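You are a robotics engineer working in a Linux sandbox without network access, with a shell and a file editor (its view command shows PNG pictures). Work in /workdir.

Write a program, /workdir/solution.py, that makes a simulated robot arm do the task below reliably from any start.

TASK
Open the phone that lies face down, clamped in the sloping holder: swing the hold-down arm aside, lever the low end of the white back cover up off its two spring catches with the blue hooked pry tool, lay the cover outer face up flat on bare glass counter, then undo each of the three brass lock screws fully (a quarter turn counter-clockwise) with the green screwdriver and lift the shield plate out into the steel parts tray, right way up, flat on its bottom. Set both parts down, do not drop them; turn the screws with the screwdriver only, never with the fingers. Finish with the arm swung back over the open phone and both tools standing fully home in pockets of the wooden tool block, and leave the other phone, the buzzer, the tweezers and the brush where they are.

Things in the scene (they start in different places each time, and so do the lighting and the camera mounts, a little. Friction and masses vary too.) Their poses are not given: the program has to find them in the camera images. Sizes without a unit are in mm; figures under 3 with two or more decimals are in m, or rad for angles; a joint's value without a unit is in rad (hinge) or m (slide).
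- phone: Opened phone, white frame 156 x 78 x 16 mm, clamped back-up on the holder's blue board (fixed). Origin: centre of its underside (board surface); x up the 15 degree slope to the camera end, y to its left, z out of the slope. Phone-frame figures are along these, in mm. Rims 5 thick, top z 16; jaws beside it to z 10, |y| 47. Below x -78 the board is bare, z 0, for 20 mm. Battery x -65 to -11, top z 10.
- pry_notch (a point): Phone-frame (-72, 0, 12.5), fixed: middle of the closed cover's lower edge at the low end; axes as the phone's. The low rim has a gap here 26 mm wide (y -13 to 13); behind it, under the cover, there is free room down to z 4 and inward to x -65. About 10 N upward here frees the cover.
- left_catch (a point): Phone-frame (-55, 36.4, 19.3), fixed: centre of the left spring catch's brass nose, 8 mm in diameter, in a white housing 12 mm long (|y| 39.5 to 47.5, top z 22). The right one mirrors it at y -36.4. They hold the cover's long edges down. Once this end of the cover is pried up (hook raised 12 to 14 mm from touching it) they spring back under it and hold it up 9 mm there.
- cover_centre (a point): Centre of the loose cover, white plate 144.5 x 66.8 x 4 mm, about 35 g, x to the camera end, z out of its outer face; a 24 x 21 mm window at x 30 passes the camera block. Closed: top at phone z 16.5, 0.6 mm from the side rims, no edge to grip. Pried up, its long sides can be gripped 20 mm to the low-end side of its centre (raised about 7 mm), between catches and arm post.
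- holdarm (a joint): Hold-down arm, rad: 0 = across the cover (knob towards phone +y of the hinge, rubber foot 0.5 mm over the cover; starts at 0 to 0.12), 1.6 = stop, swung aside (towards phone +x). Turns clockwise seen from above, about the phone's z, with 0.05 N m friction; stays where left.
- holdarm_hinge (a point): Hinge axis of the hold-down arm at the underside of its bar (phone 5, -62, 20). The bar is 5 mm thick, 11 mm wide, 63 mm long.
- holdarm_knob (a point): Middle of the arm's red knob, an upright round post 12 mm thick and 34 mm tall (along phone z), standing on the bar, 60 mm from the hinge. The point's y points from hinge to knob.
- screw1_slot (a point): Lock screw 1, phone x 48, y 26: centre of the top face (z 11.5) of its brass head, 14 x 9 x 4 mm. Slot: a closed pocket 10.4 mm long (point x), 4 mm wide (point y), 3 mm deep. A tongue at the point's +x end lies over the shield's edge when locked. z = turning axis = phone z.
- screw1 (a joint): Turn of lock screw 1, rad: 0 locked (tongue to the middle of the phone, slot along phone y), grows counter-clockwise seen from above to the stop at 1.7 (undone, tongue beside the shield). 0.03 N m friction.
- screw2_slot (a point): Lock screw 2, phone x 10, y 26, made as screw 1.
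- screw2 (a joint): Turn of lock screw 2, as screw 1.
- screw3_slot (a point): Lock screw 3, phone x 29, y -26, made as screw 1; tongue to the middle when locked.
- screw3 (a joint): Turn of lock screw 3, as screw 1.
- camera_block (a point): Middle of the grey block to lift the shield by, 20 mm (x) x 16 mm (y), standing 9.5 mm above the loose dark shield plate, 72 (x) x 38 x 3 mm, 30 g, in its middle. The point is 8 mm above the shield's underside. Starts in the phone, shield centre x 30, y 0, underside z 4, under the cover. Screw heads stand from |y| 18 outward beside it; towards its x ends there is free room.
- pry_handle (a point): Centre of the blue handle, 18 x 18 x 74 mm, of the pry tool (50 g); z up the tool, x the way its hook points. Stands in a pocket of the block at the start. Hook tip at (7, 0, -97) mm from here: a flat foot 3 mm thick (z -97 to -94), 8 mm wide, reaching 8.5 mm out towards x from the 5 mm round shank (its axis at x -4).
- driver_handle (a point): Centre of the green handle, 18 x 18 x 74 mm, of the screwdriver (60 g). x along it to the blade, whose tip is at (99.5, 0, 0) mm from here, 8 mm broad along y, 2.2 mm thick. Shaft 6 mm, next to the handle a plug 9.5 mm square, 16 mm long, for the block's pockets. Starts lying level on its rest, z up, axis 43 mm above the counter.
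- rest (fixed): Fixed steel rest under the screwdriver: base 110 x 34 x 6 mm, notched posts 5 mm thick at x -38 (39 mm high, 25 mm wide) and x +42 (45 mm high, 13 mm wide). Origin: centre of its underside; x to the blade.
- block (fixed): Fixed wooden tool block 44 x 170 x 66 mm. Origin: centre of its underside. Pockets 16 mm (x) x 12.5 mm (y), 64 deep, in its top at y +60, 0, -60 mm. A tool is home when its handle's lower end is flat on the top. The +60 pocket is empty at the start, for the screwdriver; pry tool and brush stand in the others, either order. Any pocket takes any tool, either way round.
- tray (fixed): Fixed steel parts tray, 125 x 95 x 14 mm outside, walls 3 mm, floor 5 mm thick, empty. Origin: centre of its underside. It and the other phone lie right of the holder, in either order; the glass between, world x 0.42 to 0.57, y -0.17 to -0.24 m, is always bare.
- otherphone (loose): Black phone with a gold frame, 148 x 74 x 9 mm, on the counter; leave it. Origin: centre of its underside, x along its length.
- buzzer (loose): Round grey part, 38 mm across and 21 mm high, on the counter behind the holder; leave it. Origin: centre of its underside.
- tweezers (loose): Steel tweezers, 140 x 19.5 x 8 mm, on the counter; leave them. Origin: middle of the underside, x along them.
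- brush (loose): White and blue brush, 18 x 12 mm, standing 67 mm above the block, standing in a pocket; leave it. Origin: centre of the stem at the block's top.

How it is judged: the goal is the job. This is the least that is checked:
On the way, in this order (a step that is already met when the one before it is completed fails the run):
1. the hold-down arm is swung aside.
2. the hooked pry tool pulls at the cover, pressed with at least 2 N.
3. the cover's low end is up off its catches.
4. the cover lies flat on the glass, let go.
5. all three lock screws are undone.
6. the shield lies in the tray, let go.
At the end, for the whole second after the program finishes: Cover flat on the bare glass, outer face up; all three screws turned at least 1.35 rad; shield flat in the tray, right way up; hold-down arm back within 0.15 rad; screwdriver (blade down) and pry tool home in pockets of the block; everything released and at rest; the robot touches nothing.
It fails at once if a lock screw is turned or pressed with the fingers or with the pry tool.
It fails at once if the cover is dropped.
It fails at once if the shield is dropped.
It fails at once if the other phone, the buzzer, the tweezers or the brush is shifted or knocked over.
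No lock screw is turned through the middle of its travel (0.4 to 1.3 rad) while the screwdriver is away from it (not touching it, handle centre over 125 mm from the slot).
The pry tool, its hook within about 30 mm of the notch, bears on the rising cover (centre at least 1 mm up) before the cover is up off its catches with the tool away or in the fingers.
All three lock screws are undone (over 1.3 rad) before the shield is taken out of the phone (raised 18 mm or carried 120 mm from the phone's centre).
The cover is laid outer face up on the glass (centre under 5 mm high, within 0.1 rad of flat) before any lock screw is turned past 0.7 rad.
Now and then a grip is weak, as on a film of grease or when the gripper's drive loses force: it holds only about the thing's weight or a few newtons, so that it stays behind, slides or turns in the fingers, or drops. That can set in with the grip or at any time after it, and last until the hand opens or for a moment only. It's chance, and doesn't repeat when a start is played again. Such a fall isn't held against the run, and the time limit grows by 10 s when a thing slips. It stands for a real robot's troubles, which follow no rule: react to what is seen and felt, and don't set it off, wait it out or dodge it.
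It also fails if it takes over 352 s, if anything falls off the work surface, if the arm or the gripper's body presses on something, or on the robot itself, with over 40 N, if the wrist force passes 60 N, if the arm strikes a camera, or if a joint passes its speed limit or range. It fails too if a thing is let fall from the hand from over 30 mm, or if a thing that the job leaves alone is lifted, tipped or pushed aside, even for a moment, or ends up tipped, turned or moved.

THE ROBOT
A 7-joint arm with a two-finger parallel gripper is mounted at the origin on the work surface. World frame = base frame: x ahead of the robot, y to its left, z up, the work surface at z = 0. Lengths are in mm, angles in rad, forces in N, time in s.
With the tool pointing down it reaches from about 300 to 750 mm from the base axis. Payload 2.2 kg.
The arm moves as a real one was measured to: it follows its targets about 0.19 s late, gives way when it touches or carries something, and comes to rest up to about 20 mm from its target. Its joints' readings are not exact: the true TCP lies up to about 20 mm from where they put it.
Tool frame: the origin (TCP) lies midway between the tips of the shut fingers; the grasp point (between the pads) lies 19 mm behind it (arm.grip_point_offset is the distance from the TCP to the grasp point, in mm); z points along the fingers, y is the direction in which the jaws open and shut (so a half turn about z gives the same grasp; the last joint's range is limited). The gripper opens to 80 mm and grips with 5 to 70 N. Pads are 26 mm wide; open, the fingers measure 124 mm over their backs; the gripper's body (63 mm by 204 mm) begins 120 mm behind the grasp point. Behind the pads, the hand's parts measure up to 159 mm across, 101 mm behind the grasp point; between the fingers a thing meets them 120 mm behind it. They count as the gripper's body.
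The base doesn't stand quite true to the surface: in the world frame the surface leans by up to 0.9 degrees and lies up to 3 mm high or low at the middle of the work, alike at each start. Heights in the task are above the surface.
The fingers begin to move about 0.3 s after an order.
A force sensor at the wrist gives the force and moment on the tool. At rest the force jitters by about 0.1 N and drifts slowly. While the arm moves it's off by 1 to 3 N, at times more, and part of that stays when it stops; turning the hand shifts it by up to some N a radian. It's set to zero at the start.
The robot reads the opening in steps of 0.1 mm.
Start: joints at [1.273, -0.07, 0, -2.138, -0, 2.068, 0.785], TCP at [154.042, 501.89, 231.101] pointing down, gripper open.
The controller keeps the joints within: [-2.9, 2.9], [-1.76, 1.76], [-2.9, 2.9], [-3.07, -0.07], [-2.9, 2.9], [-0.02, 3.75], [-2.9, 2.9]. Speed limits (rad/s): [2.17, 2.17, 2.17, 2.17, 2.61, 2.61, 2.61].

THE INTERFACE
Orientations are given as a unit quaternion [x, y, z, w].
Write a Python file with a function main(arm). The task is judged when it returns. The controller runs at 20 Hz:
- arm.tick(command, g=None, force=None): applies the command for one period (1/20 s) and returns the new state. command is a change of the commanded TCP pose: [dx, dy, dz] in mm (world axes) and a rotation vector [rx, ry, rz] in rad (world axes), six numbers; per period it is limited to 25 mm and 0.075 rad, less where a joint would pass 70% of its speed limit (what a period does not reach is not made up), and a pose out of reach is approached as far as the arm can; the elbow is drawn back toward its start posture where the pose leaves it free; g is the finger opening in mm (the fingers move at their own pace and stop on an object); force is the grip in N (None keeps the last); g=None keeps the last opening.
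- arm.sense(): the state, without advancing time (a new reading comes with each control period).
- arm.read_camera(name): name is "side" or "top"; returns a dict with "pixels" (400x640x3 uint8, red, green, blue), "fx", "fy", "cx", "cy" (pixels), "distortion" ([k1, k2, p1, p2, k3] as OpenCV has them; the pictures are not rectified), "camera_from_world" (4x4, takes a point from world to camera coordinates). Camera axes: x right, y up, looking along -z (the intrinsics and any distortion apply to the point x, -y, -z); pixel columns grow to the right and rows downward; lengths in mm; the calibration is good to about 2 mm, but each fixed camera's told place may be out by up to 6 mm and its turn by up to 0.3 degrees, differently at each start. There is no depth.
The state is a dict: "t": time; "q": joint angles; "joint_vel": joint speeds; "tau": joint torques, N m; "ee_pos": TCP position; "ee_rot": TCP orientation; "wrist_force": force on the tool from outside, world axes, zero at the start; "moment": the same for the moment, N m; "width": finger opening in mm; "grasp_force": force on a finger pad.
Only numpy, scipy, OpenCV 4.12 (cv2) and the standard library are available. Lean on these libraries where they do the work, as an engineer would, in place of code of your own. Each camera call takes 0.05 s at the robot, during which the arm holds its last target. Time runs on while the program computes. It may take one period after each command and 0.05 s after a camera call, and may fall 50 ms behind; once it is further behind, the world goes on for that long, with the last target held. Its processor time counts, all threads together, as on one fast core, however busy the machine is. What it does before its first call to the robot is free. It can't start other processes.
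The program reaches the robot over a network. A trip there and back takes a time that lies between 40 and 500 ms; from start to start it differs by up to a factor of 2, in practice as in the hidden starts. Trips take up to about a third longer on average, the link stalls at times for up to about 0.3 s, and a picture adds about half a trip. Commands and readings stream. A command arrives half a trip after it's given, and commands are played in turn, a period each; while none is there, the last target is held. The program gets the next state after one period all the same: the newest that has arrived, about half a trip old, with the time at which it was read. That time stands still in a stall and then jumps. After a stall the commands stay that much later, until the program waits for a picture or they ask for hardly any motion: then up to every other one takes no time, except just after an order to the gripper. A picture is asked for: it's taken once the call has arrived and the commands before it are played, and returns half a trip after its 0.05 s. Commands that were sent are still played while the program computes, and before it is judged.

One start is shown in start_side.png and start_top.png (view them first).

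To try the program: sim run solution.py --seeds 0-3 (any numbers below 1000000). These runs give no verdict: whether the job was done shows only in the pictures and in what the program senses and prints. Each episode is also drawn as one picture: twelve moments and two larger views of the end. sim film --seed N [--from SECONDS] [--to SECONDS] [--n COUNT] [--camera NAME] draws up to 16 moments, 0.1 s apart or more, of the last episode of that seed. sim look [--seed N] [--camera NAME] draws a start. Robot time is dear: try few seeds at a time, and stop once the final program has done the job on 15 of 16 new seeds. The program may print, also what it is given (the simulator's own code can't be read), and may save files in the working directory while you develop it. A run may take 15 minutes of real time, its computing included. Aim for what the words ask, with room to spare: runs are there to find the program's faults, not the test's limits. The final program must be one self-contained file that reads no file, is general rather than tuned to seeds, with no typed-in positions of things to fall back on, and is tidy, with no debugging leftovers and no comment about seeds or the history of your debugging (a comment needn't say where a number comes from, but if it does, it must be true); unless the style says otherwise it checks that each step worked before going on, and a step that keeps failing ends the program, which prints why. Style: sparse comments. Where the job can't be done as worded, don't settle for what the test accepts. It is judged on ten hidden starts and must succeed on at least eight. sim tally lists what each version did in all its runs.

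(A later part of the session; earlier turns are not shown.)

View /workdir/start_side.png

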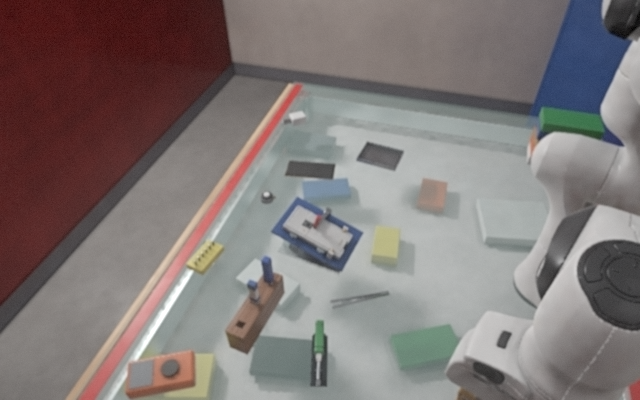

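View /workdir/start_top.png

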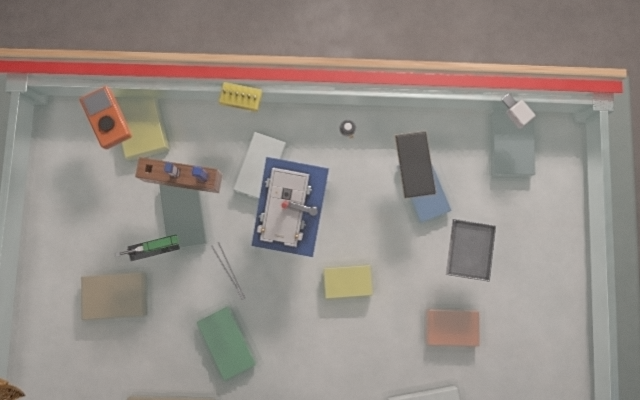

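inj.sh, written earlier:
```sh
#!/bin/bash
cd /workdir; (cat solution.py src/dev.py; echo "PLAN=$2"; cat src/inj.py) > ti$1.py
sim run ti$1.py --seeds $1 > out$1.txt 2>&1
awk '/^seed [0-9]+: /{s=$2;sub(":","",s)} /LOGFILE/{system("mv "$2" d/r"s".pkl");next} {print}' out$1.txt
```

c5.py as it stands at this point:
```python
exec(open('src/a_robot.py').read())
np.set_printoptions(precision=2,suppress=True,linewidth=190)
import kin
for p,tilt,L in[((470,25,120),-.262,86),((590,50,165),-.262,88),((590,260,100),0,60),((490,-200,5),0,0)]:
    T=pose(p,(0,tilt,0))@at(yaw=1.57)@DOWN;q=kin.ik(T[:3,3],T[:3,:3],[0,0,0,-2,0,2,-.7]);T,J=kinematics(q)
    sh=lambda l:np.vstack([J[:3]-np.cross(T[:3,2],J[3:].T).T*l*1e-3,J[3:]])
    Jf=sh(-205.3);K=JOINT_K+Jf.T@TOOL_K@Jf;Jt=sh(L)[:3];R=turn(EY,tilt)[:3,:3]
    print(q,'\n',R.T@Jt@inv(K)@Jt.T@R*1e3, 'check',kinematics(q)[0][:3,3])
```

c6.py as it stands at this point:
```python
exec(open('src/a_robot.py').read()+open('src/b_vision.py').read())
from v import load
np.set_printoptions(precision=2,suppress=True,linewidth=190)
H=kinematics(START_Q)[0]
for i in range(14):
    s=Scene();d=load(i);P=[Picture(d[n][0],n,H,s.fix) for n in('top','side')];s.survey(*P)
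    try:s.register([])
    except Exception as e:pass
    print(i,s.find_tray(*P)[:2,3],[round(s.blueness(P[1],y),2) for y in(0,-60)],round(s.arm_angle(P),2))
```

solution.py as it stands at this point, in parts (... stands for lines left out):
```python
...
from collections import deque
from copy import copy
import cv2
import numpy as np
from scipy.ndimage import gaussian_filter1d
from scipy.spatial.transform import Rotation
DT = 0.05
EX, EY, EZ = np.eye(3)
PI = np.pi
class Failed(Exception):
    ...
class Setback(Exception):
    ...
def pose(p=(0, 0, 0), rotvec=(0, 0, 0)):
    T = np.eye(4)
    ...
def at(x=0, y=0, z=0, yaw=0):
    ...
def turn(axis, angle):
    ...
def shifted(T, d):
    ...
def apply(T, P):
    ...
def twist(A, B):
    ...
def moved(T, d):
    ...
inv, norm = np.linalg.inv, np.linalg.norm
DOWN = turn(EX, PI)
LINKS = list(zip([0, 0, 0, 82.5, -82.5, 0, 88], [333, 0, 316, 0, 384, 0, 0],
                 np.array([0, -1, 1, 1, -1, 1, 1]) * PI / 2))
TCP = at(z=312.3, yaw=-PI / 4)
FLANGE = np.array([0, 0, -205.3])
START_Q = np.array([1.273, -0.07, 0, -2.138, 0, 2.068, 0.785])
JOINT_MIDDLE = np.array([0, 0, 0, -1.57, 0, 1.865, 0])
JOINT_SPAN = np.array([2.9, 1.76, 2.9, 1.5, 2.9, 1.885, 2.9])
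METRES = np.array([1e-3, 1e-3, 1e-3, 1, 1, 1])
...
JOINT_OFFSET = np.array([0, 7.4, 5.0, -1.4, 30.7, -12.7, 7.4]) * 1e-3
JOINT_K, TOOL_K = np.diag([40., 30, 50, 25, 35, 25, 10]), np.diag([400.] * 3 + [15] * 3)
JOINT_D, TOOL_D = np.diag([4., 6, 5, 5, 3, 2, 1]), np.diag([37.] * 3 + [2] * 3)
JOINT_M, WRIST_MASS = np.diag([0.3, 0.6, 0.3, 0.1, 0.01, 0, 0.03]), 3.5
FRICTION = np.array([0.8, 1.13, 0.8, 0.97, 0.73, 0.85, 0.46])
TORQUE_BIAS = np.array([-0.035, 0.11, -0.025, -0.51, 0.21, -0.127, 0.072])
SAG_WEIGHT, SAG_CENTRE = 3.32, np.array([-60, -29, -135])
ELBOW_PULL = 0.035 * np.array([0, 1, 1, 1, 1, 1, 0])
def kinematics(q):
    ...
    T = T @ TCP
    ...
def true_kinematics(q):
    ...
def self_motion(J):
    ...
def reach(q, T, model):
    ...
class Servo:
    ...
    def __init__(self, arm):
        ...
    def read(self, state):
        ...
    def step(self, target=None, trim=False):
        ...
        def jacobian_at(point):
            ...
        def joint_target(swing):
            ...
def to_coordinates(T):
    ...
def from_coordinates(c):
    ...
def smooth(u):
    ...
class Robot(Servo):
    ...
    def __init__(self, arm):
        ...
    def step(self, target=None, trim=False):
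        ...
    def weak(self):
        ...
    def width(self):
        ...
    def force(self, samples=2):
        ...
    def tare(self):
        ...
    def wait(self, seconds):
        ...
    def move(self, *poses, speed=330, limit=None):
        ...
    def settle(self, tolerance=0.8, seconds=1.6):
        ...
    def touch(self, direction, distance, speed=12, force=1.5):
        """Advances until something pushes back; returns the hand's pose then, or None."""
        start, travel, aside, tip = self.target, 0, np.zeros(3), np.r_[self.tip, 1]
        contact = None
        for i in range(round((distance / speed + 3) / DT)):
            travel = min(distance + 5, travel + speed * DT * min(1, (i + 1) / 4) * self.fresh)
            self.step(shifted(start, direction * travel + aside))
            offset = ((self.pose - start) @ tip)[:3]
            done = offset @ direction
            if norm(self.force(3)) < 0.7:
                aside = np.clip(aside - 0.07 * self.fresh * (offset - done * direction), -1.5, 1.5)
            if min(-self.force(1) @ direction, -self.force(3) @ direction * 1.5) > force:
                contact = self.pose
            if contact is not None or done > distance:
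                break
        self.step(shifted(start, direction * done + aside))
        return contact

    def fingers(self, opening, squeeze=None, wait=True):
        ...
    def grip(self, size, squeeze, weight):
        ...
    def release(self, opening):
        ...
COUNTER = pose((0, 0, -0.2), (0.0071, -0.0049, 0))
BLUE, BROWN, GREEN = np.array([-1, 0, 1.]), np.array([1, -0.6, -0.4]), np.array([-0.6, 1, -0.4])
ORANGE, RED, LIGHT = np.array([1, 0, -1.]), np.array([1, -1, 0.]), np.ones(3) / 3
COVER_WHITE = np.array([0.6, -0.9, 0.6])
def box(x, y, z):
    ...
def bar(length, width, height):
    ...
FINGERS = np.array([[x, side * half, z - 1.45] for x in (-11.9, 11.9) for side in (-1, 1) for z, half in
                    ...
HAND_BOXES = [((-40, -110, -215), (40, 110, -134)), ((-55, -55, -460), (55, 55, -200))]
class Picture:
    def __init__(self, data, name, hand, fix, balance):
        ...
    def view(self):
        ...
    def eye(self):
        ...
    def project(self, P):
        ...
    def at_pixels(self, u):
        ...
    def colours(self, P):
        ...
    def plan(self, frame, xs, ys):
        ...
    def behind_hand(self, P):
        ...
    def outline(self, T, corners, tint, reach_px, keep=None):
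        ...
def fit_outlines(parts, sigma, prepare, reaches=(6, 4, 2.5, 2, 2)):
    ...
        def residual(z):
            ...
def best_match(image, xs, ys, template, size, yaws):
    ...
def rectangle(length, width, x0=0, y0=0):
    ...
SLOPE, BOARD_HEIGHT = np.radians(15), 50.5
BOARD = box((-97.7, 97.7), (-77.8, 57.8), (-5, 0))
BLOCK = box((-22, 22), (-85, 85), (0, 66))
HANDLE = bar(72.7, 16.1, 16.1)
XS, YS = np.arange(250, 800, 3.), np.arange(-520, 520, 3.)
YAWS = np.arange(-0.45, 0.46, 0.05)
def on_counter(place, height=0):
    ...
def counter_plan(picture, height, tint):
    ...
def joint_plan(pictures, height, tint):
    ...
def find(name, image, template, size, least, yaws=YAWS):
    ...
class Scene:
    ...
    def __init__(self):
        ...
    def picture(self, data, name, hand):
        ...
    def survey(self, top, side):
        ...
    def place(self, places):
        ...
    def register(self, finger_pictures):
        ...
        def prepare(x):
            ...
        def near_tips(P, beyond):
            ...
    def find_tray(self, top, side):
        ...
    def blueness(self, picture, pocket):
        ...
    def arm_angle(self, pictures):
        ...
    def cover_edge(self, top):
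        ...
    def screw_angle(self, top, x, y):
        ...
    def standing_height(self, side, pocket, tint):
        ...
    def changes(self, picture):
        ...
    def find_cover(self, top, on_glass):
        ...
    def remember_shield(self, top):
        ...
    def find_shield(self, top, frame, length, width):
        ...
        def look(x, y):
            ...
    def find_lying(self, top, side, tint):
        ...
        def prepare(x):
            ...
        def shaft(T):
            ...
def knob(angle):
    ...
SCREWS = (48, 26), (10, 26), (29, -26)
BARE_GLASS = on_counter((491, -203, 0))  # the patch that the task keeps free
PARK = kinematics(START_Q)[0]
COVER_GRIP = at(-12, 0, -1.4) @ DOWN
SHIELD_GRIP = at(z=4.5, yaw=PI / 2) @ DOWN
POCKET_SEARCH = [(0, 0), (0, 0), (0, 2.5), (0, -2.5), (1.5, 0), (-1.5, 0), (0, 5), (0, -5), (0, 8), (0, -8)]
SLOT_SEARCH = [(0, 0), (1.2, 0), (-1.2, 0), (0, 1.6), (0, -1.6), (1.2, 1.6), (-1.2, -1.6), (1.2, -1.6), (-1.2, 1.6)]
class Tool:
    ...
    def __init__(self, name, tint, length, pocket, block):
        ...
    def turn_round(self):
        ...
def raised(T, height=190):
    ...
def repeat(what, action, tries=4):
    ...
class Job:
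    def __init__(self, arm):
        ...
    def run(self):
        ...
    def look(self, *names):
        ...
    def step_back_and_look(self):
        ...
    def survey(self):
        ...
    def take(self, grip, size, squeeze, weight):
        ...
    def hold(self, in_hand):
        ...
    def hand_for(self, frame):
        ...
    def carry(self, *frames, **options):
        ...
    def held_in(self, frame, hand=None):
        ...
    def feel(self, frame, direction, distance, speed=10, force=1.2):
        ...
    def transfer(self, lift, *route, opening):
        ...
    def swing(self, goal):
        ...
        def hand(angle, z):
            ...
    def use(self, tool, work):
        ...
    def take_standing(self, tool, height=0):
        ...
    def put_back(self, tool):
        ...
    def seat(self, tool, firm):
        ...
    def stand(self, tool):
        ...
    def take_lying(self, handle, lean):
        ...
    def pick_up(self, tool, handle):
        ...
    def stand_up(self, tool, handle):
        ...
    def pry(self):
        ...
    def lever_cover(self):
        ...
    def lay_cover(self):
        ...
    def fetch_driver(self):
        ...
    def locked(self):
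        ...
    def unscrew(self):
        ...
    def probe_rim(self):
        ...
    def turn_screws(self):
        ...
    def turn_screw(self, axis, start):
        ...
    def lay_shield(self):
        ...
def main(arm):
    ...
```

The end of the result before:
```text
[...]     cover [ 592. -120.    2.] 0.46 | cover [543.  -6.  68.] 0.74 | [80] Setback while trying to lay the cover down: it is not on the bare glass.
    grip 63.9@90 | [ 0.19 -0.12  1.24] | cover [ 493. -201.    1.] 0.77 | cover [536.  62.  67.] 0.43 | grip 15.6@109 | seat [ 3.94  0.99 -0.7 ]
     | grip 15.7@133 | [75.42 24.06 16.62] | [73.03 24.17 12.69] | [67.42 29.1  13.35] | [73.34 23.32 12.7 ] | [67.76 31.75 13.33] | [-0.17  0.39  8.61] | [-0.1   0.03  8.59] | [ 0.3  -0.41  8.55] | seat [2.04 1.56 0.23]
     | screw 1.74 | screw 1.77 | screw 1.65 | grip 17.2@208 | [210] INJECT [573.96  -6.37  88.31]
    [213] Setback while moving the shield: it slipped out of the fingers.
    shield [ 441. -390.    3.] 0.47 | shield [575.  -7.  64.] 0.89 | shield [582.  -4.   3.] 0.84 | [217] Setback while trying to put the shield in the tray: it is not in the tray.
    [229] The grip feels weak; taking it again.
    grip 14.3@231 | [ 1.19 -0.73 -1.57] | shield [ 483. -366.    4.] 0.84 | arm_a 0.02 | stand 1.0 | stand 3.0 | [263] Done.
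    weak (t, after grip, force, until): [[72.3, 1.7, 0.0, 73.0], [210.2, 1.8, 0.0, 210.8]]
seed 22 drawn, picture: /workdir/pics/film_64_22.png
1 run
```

```bash
cd /workdir && python3 - <<'E'
def sub(f,a,b):
    s=open(f).read(); assert a in s,(f,a); open(f,'w').write(s.replace(a,b,1))
A,B,C='src/a_robot.py','src/b_vision.py','src/c_task.py'
sub(A,"""        contact = None
        for i in range(round((distance / speed + 3) / DT)):""","""        if distance <= 0:
            return None
        contact = None
        for i in range(round((distance / speed + 3) / DT)):""")
sub(A,'''        start, travel, aside, tip = self.target, 0, np.zeros(3), np.r_[self.tip, 1]
        if distance <= 0:
            return None
''','''        if distance <= 0:
            return None
        start, travel, aside, tip = self.target, 0, np.zeros(3), np.r_[self.tip, 1]
''')
E
cat src/a_robot.py src/b_vision.py src/c_task.py > solution.py
(./inj.sh 20 "[('lever_cover',1.6)]" > i20.txt & ./inj.sh 27 "[('stand_up',2.5)]" > i21.txt & ./inj.sh 28 "[('lay_cover',3.0),('lay_shield',3.0)]" > i22.txt &  ./inj.sh 29 "[('turn_screw',45)]" > i23.txt & wait); cat i20.txt i21.txt i22.txt i23.txt
```

```text
seed 20: stopped at 362.01 s: out of time (362.01 s, 3.06 s of it while the program computed)
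  peaks (forces smoothed over 0.04 s; joint_speed as a share of its limit): {'wrist_N': 10.59, 'joint_speed': 0.53}
  printed:
    arm_a 0.08 | arm_a 1.6 | grip 15.7@31 | [33] INJECT [587.24 255.04 180.01]
    [35] Setback while putting the pry tool back: it slipped out of the fingers.
    [36] Setback while trying to pry the cover up: the grip went weak.
    stand None | lying (array([478.84, 278.87,  53.37]), array([ 0.88, -0.13, -0.45])) | grip 15.7@48 | [-0.1  -0.36  1.35] | stand None | lying (array([ 390.62, -105.27,    9.97]), array([-0.  ,  1.  ,  0.01])) | grip 12.2@72 | seat [3.88 1.66 1.04]
     | grip 15.0@97 | [-88.96  -0.08   0.83] | [-77.     0.     5.24] | seat [2.29 1.07 0.02]
     | [121] Setback while trying to pry the cover up: the hook does not go under the cover.
    grip 15.0@125 | [-88.12   0.09   0.81] | [-70.81  -0.05   5.45] | seat [-2.78  2.99 -0.19]
     | grip 60.6@173 | [ 0.3  -0.17  0.95] | cover [ 493. -204.    1.] 0.79 | cover [554.  64.  67.] 0.43 | grip 14.1@193 | seat [ 4.39  2.   -0.22]
     | grip 15.0@217 | [74.98 23.8  16.51] | [73.03 23.57 12.79] | [67.84 25.39 13.31] | [73.39 23.64 12.79] | seat [1.42 0.2  0.45]
     | [260] Setback at the screws: nothing was felt where something should be.
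    screw 0.18 | screw 0.12 | screw -0.12 | [260] Setback while trying to undo the screws: 3 still locked.
    grip 15.0@264 | [75.34 23.87 16.21] | [73.09 23.62 12.76] | [68.04 25.1  13.18] | [73.36 23.76 12.76] | seat [ 0.84 -0.43 -0.15]
     | [305] Setback at the screws: nothing was felt where something should be.
    screw 0.15 | screw 0.12 | screw -0.12 | [306] Setback while trying to undo the screws: 3 still locked.
    grip 15.0@310 | [75.22 23.76 16.27] | [68.66 23.42 12.35] | [63.5  25.54 12.94] | [73.45 23.92 12.84] | seat [ 1.02 -0.95 -0.09]
     | [354] Setback at the screws: nothing was felt where something should be.
    screw 0.18 | screw 0.15 | screw -0.12 | [354] Setback while trying to undo the screws: 3 still locked.
    grip 15.0@358 | weak (t, after grip, force, until): [[33.5, 2.3, 0.0, 34.4], [54.2, 6.5, 4.6, 54.3]]
seed 20 drawn, picture: /workdir/pics/film_68_20.png
1 run
seed 27: ran (273.57 s, 3.33 s of it while the program computed)
  peaks (forces smoothed over 0.04 s; joint_speed as a share of its limit): {'wrist_N': 6.47, 'joint_speed': 0.49}
  printed:
    arm_a 0.1 | arm_a 1.6 | grip 15.7@30 | [-87.93  -0.29   0.66] | [-70.95   0.36   5.21] | seat [ 1.89  1.01 -0.14]
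     | grip 63.9@70 | [ 0.22 -0.13  1.24] | cover [ 493. -204.    1.] 0.76 | cover [557.  62.  74.] 0.43 | grip 15.6@90 | [93] INJECT [427.22 289.55 186.51]
    [96] Setback while standing the screwdriver up: it slipped out of the fingers.
    stand None | lying (array([519.44, 414.53,  14.29]), array([-0.98, -0.18, -0.01])) | grip 15.4@107 | [-0.36 -0.56  2.43] | stand None | lying (array([ 381.68, -106.77,    9.91]), array([-0.  ,  1.  ,  0.01])) | grip 12.2@135 | seat [3.42 1.45 1.56]
     | grip 15.0@159 | [75.51 24.01 16.32] | [70.31 24.17 12.74] | [65.28 32.53 13.14] | [70.77 24.19 12.77] | [65.81 35.4  12.81] | [-0.05 -0.43  8.58] | [-0.04 -0.2   8.59] | [-0.05 -0.41  8.66] | seat [2.31 1.74 0.19]
     | screw 1.74 | screw 1.74 | screw 1.74 | grip 14.4@239 | [ 0.56 -0.65 -1.81] | shield [ 453. -376.    3.] 0.86 | arm_a 0.04 | stand 3.5 | stand 2.0 | [272] Done.
    weak (t, after grip, force, until): [[93.5, 3.2, 0.0, 94.2], [109.7, 2.5, 7.7, 109.8]]
seed 27 drawn, picture: /workdir/pics/film_66_27.png
1 run
seed 28: ran (220.57 s, 1.42 s of it while the program computed)
  peaks (forces smoothed over 0.04 s; joint_speed as a share of its limit): {'wrist_N': 7.26, 'joint_speed': 0.6}
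  printed:
    arm_a 0.12 | arm_a 1.56 | grip 15.7@30 | [-88.98   0.14   0.79] | [-71.51  -0.35   5.43] | seat [ 1.94  0.84 -0.33]
     | grip 63.9@70 | [73] INJECT [ 477.55 -204.07  130.02]
    [76] Setback while moving the cover: it slipped out of the fingers.
    cover [ 493. -201.    1.] 0.83 | cover [627.  97.  79.] 0.54 | grip 15.6@88 | seat [3.26 0.84 2.08]
     | grip 15.0@111 | [74.96 23.78 16.27] | [72.45 23.47 12.79] | [66.76 30.24 13.56] | [73.27 22.27 12.71] | [68.46 30.93 12.98] | [ 0.9  -0.28  8.57] | [0.13 0.22 8.55] | [ 0.43 -0.05  8.59] | seat [1.5  0.66 0.03]
     | screw 1.71 | screw 1.74 | screw 1.68 | grip 14.6@190 | [193] INJECT [ 653.5  -243.89  139.93]
    [196] Setback while moving the shield: it slipped out of the fingers.
    shield [ 656. -259.    5.] 0.79 | arm_a 0.04 | stand 0.5 | stand 2.5 | [219] Done.
    weak (t, after grip, force, until): [[73.4, 3.5, 0.0, 74.1], [92.6, 5.0, 4.5, 92.6], [193.8, 3.5, 0.0, 194.4]]
seed 28 drawn, picture: /workdir/pics/film_69_28.png
1 run
seed 29: ran (311.67 s, 3.45 s of it while the program computed)
  peaks (forces smoothed over 0.04 s; joint_speed as a share of its limit): {'wrist_N': 10.11, 'joint_speed': 0.52}
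  printed:
    arm_a 0.08 | arm_a 1.56 | grip 15.7@29 | [-89.     0.01   0.35] | [-70.74  -0.41   5.13] | seat [1.81 0.83 0.01]
     | grip 63.9@67 | [ 0.26 -0.16  1.29] | cover [ 493. -201.    1.] 0.69 | cover [476. 103.  43.] 0.39 | grip 15.6@87 | seat [ 4.72  1.39 -1.89]
     | grip 15.7@111 | [75.26 23.92 16.33] | [73.53 23.57 12.68] | [68.   28.47 13.36] | [73.56 24.48 12.69] | [68.39 31.34 13.19] | [0.14 0.02 8.57] | [-0.29  0.1   8.54] | [156] INJECT [551.38  48.53 165.55]
    [159] Setback at the screws: it slipped out of the fingers.
    stand None | lying (array([388.37, -17.11,  10.58]), array([ 0.02, -1.  , -0.01])) | grip 15.4@171 | [-0.25 -1.19 -0.14] | stand None | lying (array([392.58, -77.98,  10.17]), array([0.01, 1.  , 0.01])) | grip 15.1@200 | seat [ 4.96  1.39 -0.42]
     | screw 1.71 | screw 1.68 | screw -0.0 | [217] Setback while trying to undo the screws: 1 still locked.
    grip 15.7@224 | [75.27 23.96 15.99] | [73.41 23.59 12.63] | [68.01 28.77 13.36] | [73.68 24.39 12.66] | [68.46 30.93 13.34] | [-0.39 -0.03  8.58] | seat [ 2.1   1.19 -0.57]
     | screw 1.68 | screw 1.71 | screw 1.71 | [277] The grip feels weak; taking it again.
    grip 14.4@279 | [ 0.71 -0.39 -2.01] | shield [ 656. -245.    5.] 0.75 | arm_a 0.02 | stand 5.0 | stand 3.5 | [310] Done.
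    weak (t, after grip, force, until): [[157.0, 45.7, 0.0, 157.6]]
seed 29 drawn, picture: /workdir/pics/film_67_29.png
1 run
```

```bash
cd /workdir && ls -t d/run_* d/r20.pkl | head -3; sim film --seed 20 --from 225 --to 252 --n 12 --camera side; sim film --seed 20 --from 213 --to 218 --n 4 --camera side
```

```text
d/r20.pkl
picture: /workdir/pics/part_0_20.png
picture: /workdir/pics/part_1_20.png
ls: cannot access 'd/run_*': No such file or directory
```

View /workdir/pics/part_0_20.png

```bash
cd /workdir && cat u.py; ls -la d/r20.pkl
```

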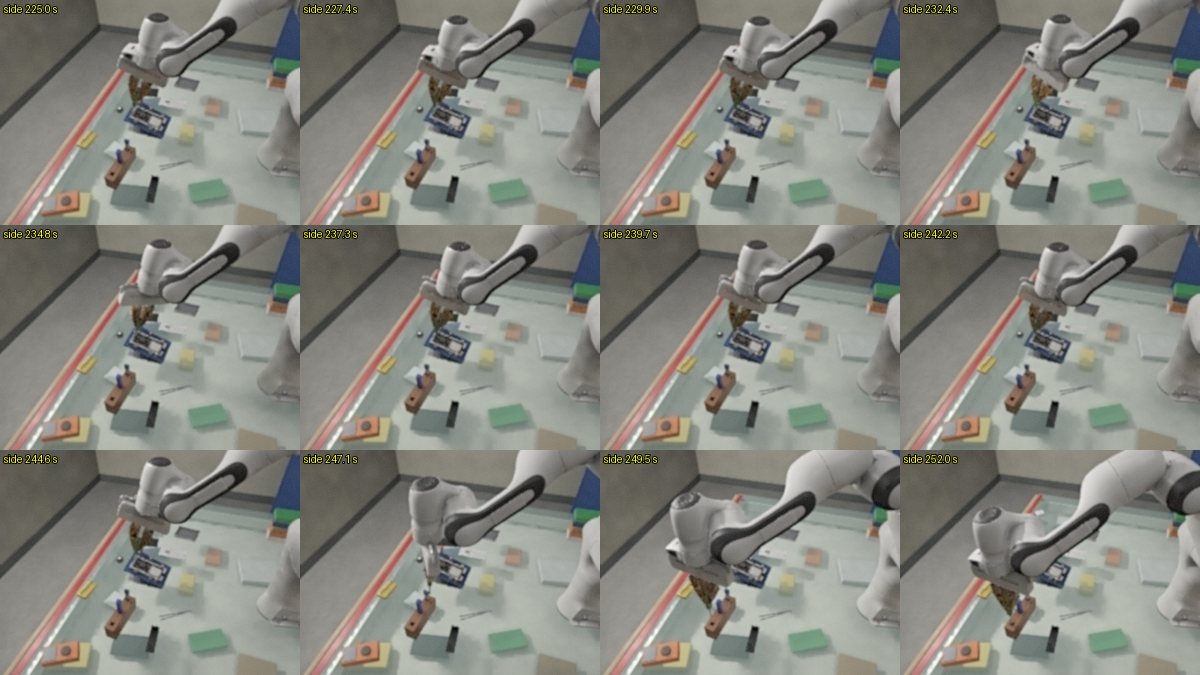

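```text
import pickle,sys
from solution import *
from plot import plot
np.set_printoptions(precision=2,suppress=True,linewidth=200)
def load(sd):
    log,pics,sc=pickle.load(open(f'd/r{sd}.pkl','rb'));s=Scene();vars(s).update(sc)
    P=[s.picture(p['data'],p['name'],p['hand']) for p in pics];s.pictures=P[:2]
    for a,b in zip(P,pics):a.t=b['t']
    return log,P,s
def crop(p,X,S=4,n=300):
    c=p.project(np.array(X,float));M=np.array([[S,0,n/2-c[0]*S],[0,S,n/2-c[1]*S]])
    im=cv2.warpAffine(p.pixels,M,(n,n),flags=cv2.INTER_CUBIC).clip(0,255).astype('uint8');cv2.putText(im,'%.1f'%p.t,(2,12),0,.4,(255,0,0));return im
def sheet(T,k,fn='pics/a.png'):
    T=T+[T[0]*0]*(-len(T)%k);cv2.imwrite(fn,np.vstack([np.hstack(T[i:i+k]) for i in range(0,len(T),k)])[...,::-1])
-rw-r--r-- 1 agent agent 20615739 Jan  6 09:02 d/r20.pkl
```

```bash
cd /workdir && cat > c12.py <<'E'
from u import *
log,P,s=load(20)
print(log[-1]['t'],s.phone[:3,3],s.block[:3,3],np.arctan2(s.phone[1,1],s.phone[0,1])-PI/2,np.arctan2(s.block[1,0],s.block[0,0]))
L=[l for l in log if 215<l['t']<246]
for l in L[::5]:
    T=inv(s.phone)@l['P'];p=apply(T,l['tip']);F=(l['wrist_force']-l['zero'])@s.phone[:3,:3]
    print('  %.2f'%l['t'],p.round(1),F.round(1),l['width'],round(l['grasp_force']),l['tag'][5:40])
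E
python3 c12.py
```

```text
361.8833 [565.47  -4.28  53.04] [588.61 256.11   4.5 ] -0.034792619499904864 -0.13077565613309752
  215.04 [ 30.2 320.2  39.5] [-0.8  0.2 -1.5] 39.984 0 step<settle<take<take_standing<use<
  215.29 [ 29.3 320.5  33.8] [0.1 0.3 0.7] 39.984 0 step<settle<take<take_standing<use<
  215.53 [ 30.  320.9  34.4] [0.1 0.2 0. ] 39.984 0 step<settle<take<take_standing<use<
  215.78 [ 29.7 320.9  34.4] [0.1 0.2 0.1] 39.984 0 step<settle<take<take_standing<use<
  216.04 [ 29.6 320.9  34.7] [0.  0.3 0.1] 39.984 0 step<settle<take<take_standing<use<
  216.29 [ 29.7 320.9  35. ] [-0.2 -0.2  0.1] 39.984 0 step<fingers<grip<g<take<take_stand
  216.54 [ 29.8 320.8  35.1] [-0.2 -0.2 -0. ] 39.984 0 step<fingers<grip<g<take<take_stand
  216.79 [ 29.7 320.7  35.1] [-0.1 -0.  -0. ] 27.489 0 step<fingers<grip<g<take<take_stand
  217.04 [ 29.7 320.6  35.1] [ 0.1 -0.  -0.2] 14.994 60 step<fingers<grip<g<take<take_stand
  217.27 [ 29.7 320.6  35.1] [ 0.2 -0.2 -0.2] 14.994 60 step<fingers<grip<g<take<take_stand
  217.54 [  6.7 320.7 -50.5] [ 0.1 -0.1 -0.1] 14.994 60 step<move<carry<use<unscrew<repeat<
  217.78 [  6.9 320.8 -49.8] [-0.3 -0.2 -0.5] 14.994 60 step<move<carry<use<unscrew<repeat<
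  218.04 [ 10.  320.9 -38.7] [ 0.3  0.3 -1.5] 14.994 60 step<move<carry<use<unscrew<repeat<
  218.29 [ 16.5 320.9 -14.4] [-1.1  0.2 -0.4] 14.994 60 step<move<carry<use<unscrew<repeat<
  218.53 [ 23.  320.8  11.5] [-0.3  0.2  0.6] 14.994 60 step<move<carry<use<unscrew<repeat<
  218.79 [ 27.4 320.8  29.3] [ 0.1 -0.5 -0.5] 14.994 60 step<move<carry<use<unscrew<repeat<
  219.04 [ 28.2 320.7  32.7] [-0.3 -0.2 -0.7] 14.994 60 step<move<carry<probe_rim<turn_scre
  219.28 [ 26.  321.2  34.2] [ 1.  -0.2 -0.9] 14.994 60 step<move<carry<probe_rim<turn_scre
  219.53 [  5.2 324.2  52.6] [-1.  -0.2 -0.2] 14.994 60 step<move<carry<probe_rim<turn_scre
  219.76 [-14.2 327.4  74.5] [-1.3 -0.1  0.5] 14.994 60 step<move<carry<probe_rim<turn_scre
  220.04 [-11.9 309.8  75.6] [-1.4  0.5 -1.1] 14.994 60 step<move<carry<probe_rim<turn_scre
  220.27 [  3.  265.3  72.6] [-1.1 -0.1 -0.9] 14.994 60 step<move<carry<probe_rim<turn_scre
  220.53 [ 29.2 190.4  74. ] [-1.5  9.7 -3.8] 14.994 60 step<move<carry<probe_rim<turn_scre
  220.79 [ 52.1 108.5  75.1] [ 0.7 -1.1 -0.4] 14.994 60 step<move<carry<probe_rim<turn_scre
  221.04 [69.  45.1 75.3] [-1.4 -2.2 -0.9] 14.994 60 step<move<carry<probe_rim<turn_scre
  221.28 [75.2 24.9 75.4] [-1.8 -0.9 -1.8] 14.994 60 step<move<carry<probe_rim<turn_scre
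  221.53 [74.8 24.5 63.9] [-1.6 -0.9 -0.6] 14.994 60 step<move<carry<probe_rim<turn_scre
  221.79 [74.9 24.5 28. ] [-1.7 -1.5 -1.9] 14.994 60 step<settle<probe_rim<turn_screws<u
  222.03 [76.8 24.1 22.1] [-1.8 -0.3 -1.2] 14.994 60 step<settle<probe_rim<turn_screws<u
  222.29 [78.  24.3 23. ] [-1.8 -0.4 -1.6] 14.994 60 step<settle<probe_rim<turn_screws<u
  222.52 [76.7 24.5 24.9] [-1.5 -0.6 -1. ] 14.994 60 step<settle<probe_rim<turn_screws<u
  222.78 [75.5 24.3 25.5] [-0.1 -0.1 -0.1] 14.994 60 step<touch<feel<g<probe_rim<turn_sc
  223.03 [75.3 24.3 25.5] [-0.  -0.2 -0.1] 14.994 60 step<touch<feel<g<probe_rim<turn_sc
  223.29 [75.  24.2 24.9] [ 0.   0.  -0.1] 14.994 60 step<touch<feel<g<probe_rim<turn_sc
  223.53 [74.9 24.  22.5] [ 0.3  0.1 -0.4] 14.994 60 step<touch<feel<g<probe_rim<turn_sc
  223.78 [74.9 23.8 19.9] [ 0.2 -0.   0. ] 14.994 60 step<touch<feel<g<probe_rim<turn_sc
  224.03 [74.9 23.8 17.4] [-0.1 -0.2  0. ] 14.994 60 step<touch<feel<g<probe_rim<turn_sc
  224.28 [75.6 23.9 16.6] [-0.3  0.2  1.8] 14.994 60 step<move<carry<probe_rim<turn_scre
  224.54 [76.5 24.  16.5] [-1.4 -0.2  1.2] 14.994 60 step<move<carry<probe_rim<turn_scre
  224.79 [76.  24.2 18.7] [ 0.   0.2 -0.4] 14.994 60 step<move<carry<probe_rim<turn_scre
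  225.04 [74.2 24.3 21.1] [ 0.9 -0.1 -0.2] 14.994 60 step<move<carry<probe_rim<turn_scre
  225.28 [65.3 24.2 19.7] [-0.4  0.1  0.1] 14.994 60 step<settle<probe_rim<turn_screws<u
  225.53 [65.8 23.4 13.6] [-0.1 -0.4 -0.9] 14.994 60 step<settle<probe_rim<turn_screws<u
  225.79 [66.  23.5 13.8] [ 0.1 -0.4 -0.1] 14.994 60 step<settle<probe_rim<turn_screws<u
  226.03 [66.  23.5 13.9] [ 0.2  0.  -0. ] 14.994 60 step<touch<feel<g<probe_rim<turn_sc
  226.27 [66.2 23.5 13.9] [-0.1 -0.2  0.2] 14.994 60 step<touch<feel<g<probe_rim<turn_sc
  226.53 [68.2 23.5 13.9] [ 0.  -0.1  0. ] 14.994 60 step<touch<feel<g<probe_rim<turn_sc
  226.78 [70.1 23.6 13.7] [-0.3 -0.1 -0. ] 14.994 60 step<touch<feel<g<probe_rim<turn_sc
  227.04 [72.1 23.6 13.5] [ 0.  -0.2  0.1] 14.994 60 step<touch<feel<g<probe_rim<turn_sc
  227.29 [73.  23.6 13.3] [-1.  -0.4  0.1] 14.994 60 step<touch<feel<g<probe_rim<turn_sc
  227.52 [73.1 23.6 13.3] [-1.2 -0.3  0.5] 14.994 60 step<move<carry<probe_rim<turn_scre
  227.76 [73.1 23.7 13.2] [-1.  -0.4  1. ] 14.994 60 step<settle<probe_rim<turn_screws<u
  228.03 [69.3 23.7 13.5] [-0.5  0.1  0.2] 14.994 60 step<settle<probe_rim<turn_screws<u
  228.29 [68.9 23.7 13.4] [ 0.  -0.4  0.2] 14.994 60 step<settle<probe_rim<turn_screws<u
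  228.54 [68.8 23.7 13.3] [ 0.2 -0.4  0.1] 14.994 60 step<settle<probe_rim<turn_screws<u
  228.79 [68.1 23.8 13.6] [ 0.  -0.4 -0.4] 14.994 60 step<settle<probe_rim<turn_screws<u
  229.04 [67.9 23.9 13.8] [ 0.2 -0.7 -0.2] 14.994 60 step<settle<probe_rim<turn_screws<u
  229.29 [67.8 23.9 13.7] [ 0.3 -0.8  0. ] 14.994 60 step<settle<probe_rim<turn_screws<u
  229.54 [67.8 24.3 13.8] [-0.1 -0.1  0.1] 14.994 60 step<touch<feel<g<probe_rim<turn_sc
  229.78 [67.8 24.5 13.8] [-0.3 -0.2  0.1] 14.994 60 step<touch<feel<g<probe_rim<turn_sc
  230.04 [67.8 25.2 13.8] [-0.1 -0.8  0.2] 14.994 60 step<touch<feel<g<probe_rim<turn_sc
  230.28 [67.9 26.1 13.9] [-0.4 -1.1  0.4] 14.994 60 step<move<carry<probe_rim<turn_scre
  230.51 [67.9 26.3 13.9] [-0.3  1.1  0.2] 14.994 60 step<move<carry<probe_rim<turn_scre
  230.79 [68.1 22.9 13.8] [-0.4  0.7  0.4] 14.994 60 step<move<carry<probe_rim<turn_scre
  231.03 [66.9 26.2 19.2] [-0.6  1.2  0.5] 14.994 60 step<move<carry<probe_rim<turn_scre
  231.28 [66.7 27.2 20.8] [-0.3  1.  -0.2] 14.994 60 step<move<carry<probe_rim<turn_scre
  231.53 [66.5 25.7 20.6] [-0.1  0.6 -0. ] 14.994 60 step<move<carry<probe_rim<turn_scre
  231.79 [66.  25.5 20.4] [-0.1  1.1  0.3] 14.994 60 step<move<carry<probe_rim<turn_scre
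  232.04 [66.  25.3 20.7] [ 0.3  1.4 -0.8] 14.994 60 step<move<carry<probe_rim<turn_scre
  232.29 [66.  25.3 20.8] [1.6 2.  0.4] 14.994 60 step<move<carry<probe_rim<turn_scre
  232.53 [66.1 25.3 20.8] [1.3 1.7 0.3] 14.994 60 step<move<carry<probe_rim<turn_scre
  232.77 [66.  25.3 20.8] [ 2.9  2.1 -0.6] 14.994 60 step<move<carry<probe_rim<turn_scre
  233.03 [66.1 25.2 20.8] [5.  1.6 0. ] 14.994 60 step<move<carry<probe_rim<turn_scre
  233.28 [66.1 25.2 20.8] [5.4 1.6 0. ] 14.994 60 step<move<carry<probe_rim<turn_scre
  233.53 [66.1 25.2 20.8] [ 8.4 -0.9  1. ] 14.994 60 step<move<carry<probe_rim<turn_scre
  233.69 [66.1 25.1 20.8] [ 8.7 -0.3 -0.5] 14.994 60 step<move<carry<probe_rim<turn_scre
  234.04 [66.1 25.  20.8] [ 9.2 -2.8  0.3] 14.994 60 step<move<carry<probe_rim<turn_scre
  234.28 [66.1 24.5 20.8] [10.  -3.8  0.4] 14.994 60 step<move<carry<probe_rim<turn_scre
  234.53 [66.1 24.5 20.8] [10.3 -5.6 -0.3] 14.994 60 step<move<carry<probe_rim<turn_scre
  234.78 [66.1 24.6 20.8] [ 9.  -7.8  0.3] 14.994 60 step<move<carry<probe_rim<turn_scre
  235.03 [66.1 25.  20.8] [ 8.6 -7.4  0.6] 14.994 60 step<move<carry<probe_rim<turn_scre
  235.28 [66.1 25.1 20.8] [ 8.3 -8.8  0.5] 14.994 60 step<move<carry<probe_rim<turn_scre
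  235.54 [66.1 25.  20.8] [ 7.6 -9.8 -0.3] 14.994 60 step<move<carry<probe_rim<turn_scre
  235.79 [66.1 24.9 20.8] [  7.4 -10.2   0.1] 14.994 60 step<move<carry<probe_rim<turn_scre
  236.03 [66.1 24.8 20.8] [  6.7 -10.4   0.4] 14.994 60 step<move<carry<probe_rim<turn_scre
  236.28 [66.1 24.7 20.8] [  6.6 -10.3   0.1] 14.994 60 step<move<carry<probe_rim<turn_scre
  236.54 [66.1 24.7 20.8] [  7.  -10.7  -0.1] 14.994 60 step<settle<probe_rim<turn_screws<u
  236.79 [65.9 24.8 15.2] [  7.7 -10.9  -0.3] 14.994 60 step<settle<probe_rim<turn_screws<u
  237.04 [65.9 24.8 13. ] [  6.7 -10.5   0.1] 14.994 60 step<settle<probe_rim<turn_screws<u
  237.28 [66.  24.8 13.1] [  6.8 -10.8   0. ] 14.994 60 step<settle<probe_rim<turn_screws<u
  237.53 [66.1 24.8 13.2] [  7.1 -10.7  -0.1] 14.994 60 step<settle<probe_rim<turn_screws<u
  237.78 [66.4 24.8 13.6] [-0.   0.1 -0.2] 14.994 60 step<touch<feel<g<probe_rim<turn_sc
  238.03 [66.4 24.8 13.7] [-0.1  0.1 -0. ] 14.994 60 step<touch<feel<g<probe_rim<turn_sc
  238.29 [67.2 24.6 14. ] [-0.4 -0.1 -0. ] 14.994 60 step<touch<feel<g<probe_rim<turn_sc
  238.53 [69.1 24.1 14.4] [-0.3 -0.3  0.2] 14.994 60 step<touch<feel<g<probe_rim<turn_sc
  238.79 [71.2 23.7 14.2] [-0.1 -0.4 -0.1] 14.994 60 step<touch<feel<g<probe_rim<turn_sc
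  239.03 [73.1 23.5 13.9] [-0.   0.1  0.1] 14.994 60 step<touch<feel<g<probe_rim<turn_sc
  239.29 [73.3 23.6 13.3] [-0.8 -0.2  0.9] 14.994 60 step<touch<feel<g<probe_rim<turn_sc
  239.51 [73.5 23.7 13.3] [-1.2 -0.1  0.6] 14.994 60 step<move<carry<probe_rim<turn_scre
  239.79 [74.  23.7 13.3] [-2.3  0.1  1.2] 14.994 60 step<move<carry<probe_rim<turn_scre
  240.03 [73.9 23.8 13.1] [-0.4 -0.3  1.6] 14.994 60 step<settle<probe_rim<turn_screws<u
  240.29 [69.3 25.5 13.5] [ 0.2 -0.2 -0.2] 14.994 60 step<settle<probe_rim<turn_screws<u
  240.54 [69.  25.4 13.5] [-0.1 -0.  -0.4] 14.994 60 step<settle<probe_rim<turn_screws<u
  240.79 [68.4 25.3 13.5] [0.1 0.2 0. ] 14.994 60 step<touch<feel<g<probe_rim<turn_sc
  241.02 [68.1 25.3 13.8] [ 0.2 -0.1  0.2] 14.994 60 step<touch<feel<g<probe_rim<turn_sc
  241.28 [67.9 26.6 13.9] [-0.1 -0.1  0.1] 14.994 60 step<touch<feel<g<probe_rim<turn_sc
  241.53 [67.8 28.9 14. ] [-0.1  0.1 -0.1] 14.994 60 step<touch<feel<g<probe_rim<turn_sc
  241.79 [67.8 30.7 14. ] [-0.2  0.1 -0. ] 14.994 60 step<touch<feel<g<probe_rim<turn_sc
  242.04 [68.  33.  13.8] [0.5 0.2 0. ] 14.994 60 step<touch<feel<g<probe_rim<turn_sc
  242.26 [68.2 34.7 13.6] [-0.  -0.   0.1] 14.994 60 step<touch<feel<g<probe_rim<turn_sc
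  242.52 [68.4 36.5 13.5] [-0.2 -0.3 -0.2] 14.994 60 step<move<turn_screws<use<unscrew<r
  242.79 [68.5 36.8 13.4] [ 0.  -0.9  0.3] 14.994 60 step<move<turn_screws<use<unscrew<r
  243.03 [69.1 36.  14.1] [ 0.1 -0.4 -1.3] 14.994 60 step<move<turn_screws<use<unscrew<r
  243.29 [69.8 36.3 37.8] [-0.6 -1.5 -1.1] 14.994 60 step<move<carry<put_back<use<unscre
  243.48 [69.4 36.7 52. ] [-0.  -0.1  1.5] 14.994 60 step<move<carry<put_back<use<unscre
  243.79 [69.1 36.6 51.3] [ 0.2 -0.1  0.1] 14.994 60 step<move<carry<put_back<use<unscre
  244.03 [69.1 36.6 51.3] [-0.2 -0.2  0.1] 14.994 60 step<move<carry<put_back<use<unscre
  244.28 [68.9 37.3 50.7] [-0.3 -0.2 -0.1] 14.994 60 step<move<carry<put_back<use<unscre
  244.54 [68.  41.3 50.8] [-0.3  0.6 -0.3] 14.994 60 step<move<carry<put_back<use<unscre
  244.79 [66.  48.1 51.4] [0.4 0.3 0.4] 14.994 60 step<move<carry<put_back<use<unscre
  245.02 [63.2 57.2 52.1] [1.8 1.1 0. ] 14.994 60 step<move<carry<put_back<use<unscre
  245.28 [58.7 72.  53.3] [ 0.5  0.8 -0.5] 14.994 60 step<move<carry<put_back<use<unscre
  245.54 [53.2 90.2 54.7] [2.1 3.6 0.6] 14.994 60 step<move<carry<put_back<use<unscre
  245.78 [ 47.4 109.5  56.3] [ 2.6  4.6 -0.4] 14.994 60 step<move<carry<put_back<use<unscre
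```

```bash
cd /workdir && cat > c13.py <<'E'
from u import *
import sys,os
def boxd(P,lo,hi):return norm(np.maximum(np.maximum(lo-P,P-np.array(hi)),0),axis=-1)
for sd in eval(sys.argv[1]):
    if not os.path.exists(f'd/r{sd}.pkl'):continue
    log,P,s=load(sd)
    if not hasattr(s,'pry_pocket'):continue
    B=inv(s.block);best={}
    brush=-60-s.pry_pocket;dstand=False
    for l in log[::2]:
        tag=l['tag'];T=B@l['P'];w=l['width']/2
        if 'lay_shield' in tag:dstand=True
        f=FINGERS.copy();f[:,1]+=np.sign(f[:,1])*w
        hand=np.array([[x,y,z] for x in(-32,0,32) for y in np.linspace(-102,102,12) for z in(-139,-200)]+[[x,y,-120] for x in(-20,20) for y in np.linspace(-80,80,9)])
        parts={'fing':f,'hand':hand}
        if l['load']>.5:parts['tool']=np.outer(np.linspace(0,1,25),l['tip'])
        for pn,pts in parts.items():
            X=apply(T,pts)
            for on,y,top in(('brush',brush,133),('pry',s.pry_pocket,140))+((('drv',60,140),) if dstand else ()):
                if on=='pry' and ('pry' in tag or 'lever' in tag or 't' and l['t']<70 and 'swing' not in tag):continue
                d=boxd(X,(-9,y-9,60),(9,y+9,top)).min()
                k=pn+'-'+on
                if d<best.get(k,(1e9,))[0]:best[k]=(round(d),round(l['t']),[t for t in tag.split('<') if t not in('step','move','carry','g','settle','touch','fingers')][0])
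    print(sd,apply(B,s.phone[:3,3]).round(),s.pry_pocket,{k:v for k,v in best.items() if v[0]<30})
E
python3 c13.py "range(9,30)"
```

```text
9 [ -54. -213.   50.] 0 {'fing-pry': (15, 104, 'stand_up'), 'hand-pry': (9, 87, 'grip'), 'tool-brush': (18, 116, 'probe_rim')}
10 [ -63. -223.   50.] 0 {'fing-pry': (15, 100, 'release'), 'tool-brush': (20, 112, 'probe_rim')}
11 [  -6. -248.   50.] -60 {'fing-brush': (14, 99, 'stand_up'), 'hand-pry': (29, 85, 'grip'), 'tool-brush': (18, 111, 'probe_rim'), 'tool-pry': (3, 111, 'probe_rim')}
12 [  -4. -248.   50.] 0 {'fing-pry': (15, 104, 'stand_up'), 'hand-pry': (9, 88, 'take'), 'tool-brush': (4, 115, 'probe_rim'), 'tool-pry': (18, 115, 'probe_rim')}
13 [ -48. -206.   50.] 0 {'fing-pry': (19, 113, 'stand_up'), 'hand-pry': (6, 87, 'take'), 'tool-brush': (12, 125, 'probe_rim'), 'tool-pry': (26, 124, 'probe_rim')}
14 [ -12. -239.   50.] 0 {'fing-pry': (15, 123, 'stand_up'), 'tool-brush': (2, 135, 'probe_rim'), 'tool-pry': (23, 135, 'probe_rim')}
15 [   5. -259.   50.] 0 {}
16 [ -81. -247.   50.] -60 {'fing-brush': (15, 100, 'stand_up')}
17 [ -79. -218.   50.] 0 {'fing-pry': (14, 101, 'stand_up'), 'hand-pry': (25, 86, 'grip'), 'tool-brush': (28, 113, 'probe_rim')}
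18 [ -69. -268.   50.] 0 {'fing-pry': (15, 103, 'stand_up'), 'tool-brush': (27, 148, 'probe_rim')}
20 [  11. -261.   50.] 0 {'fing-brush': (19, 88, 'stand_up'), 'hand-brush': (18, 192, 'grip'), 'fing-pry': (0, 83, 'seat'), 'tool-brush': (0, 247, 'put_back'), 'tool-pry': (0, 78, 'seat')}
21 [ -62. -247.   50.] 0 {'fing-pry': (15, 106, 'stand_up'), 'hand-pry': (29, 129, 'take_lying'), 'tool-brush': (23, 186, 'probe_rim')}
22 [  -4. -270.   50.] -60 {'fing-brush': (15, 124, 'stand_up'), 'tool-brush': (21, 136, 'probe_rim'), 'tool-pry': (7, 136, 'probe_rim')}
23 [  -3. -250.   50.] 0 {'fing-pry': (15, 103, 'stand_up'), 'tool-brush': (0, 115, 'probe_rim'), 'tool-pry': (21, 115, 'probe_rim')}
24 [ -56. -254.   50.] 0 {}
25 [ -53. -264.   50.] -60 {}
26 [ -14. -291.   50.] 0 {}
27 [ -11. -283.   50.] 0 {'fing-pry': (19, 150, 'stand_up'), 'tool-brush': (8, 162, 'probe_rim'), 'tool-pry': (25, 162, 'probe_rim')}
28 [ -61. -236.   50.] 0 {'fing-pry': (14, 102, 'stand_up'), 'tool-brush': (22, 114, 'probe_rim')}
29 [ -48. -261.   50.] -60 {'fing-brush': (15, 103, 'stand_up'), 'hand-pry': (22, 85, 'take'), 'tool-pry': (16, 227, 'probe_rim')}
```

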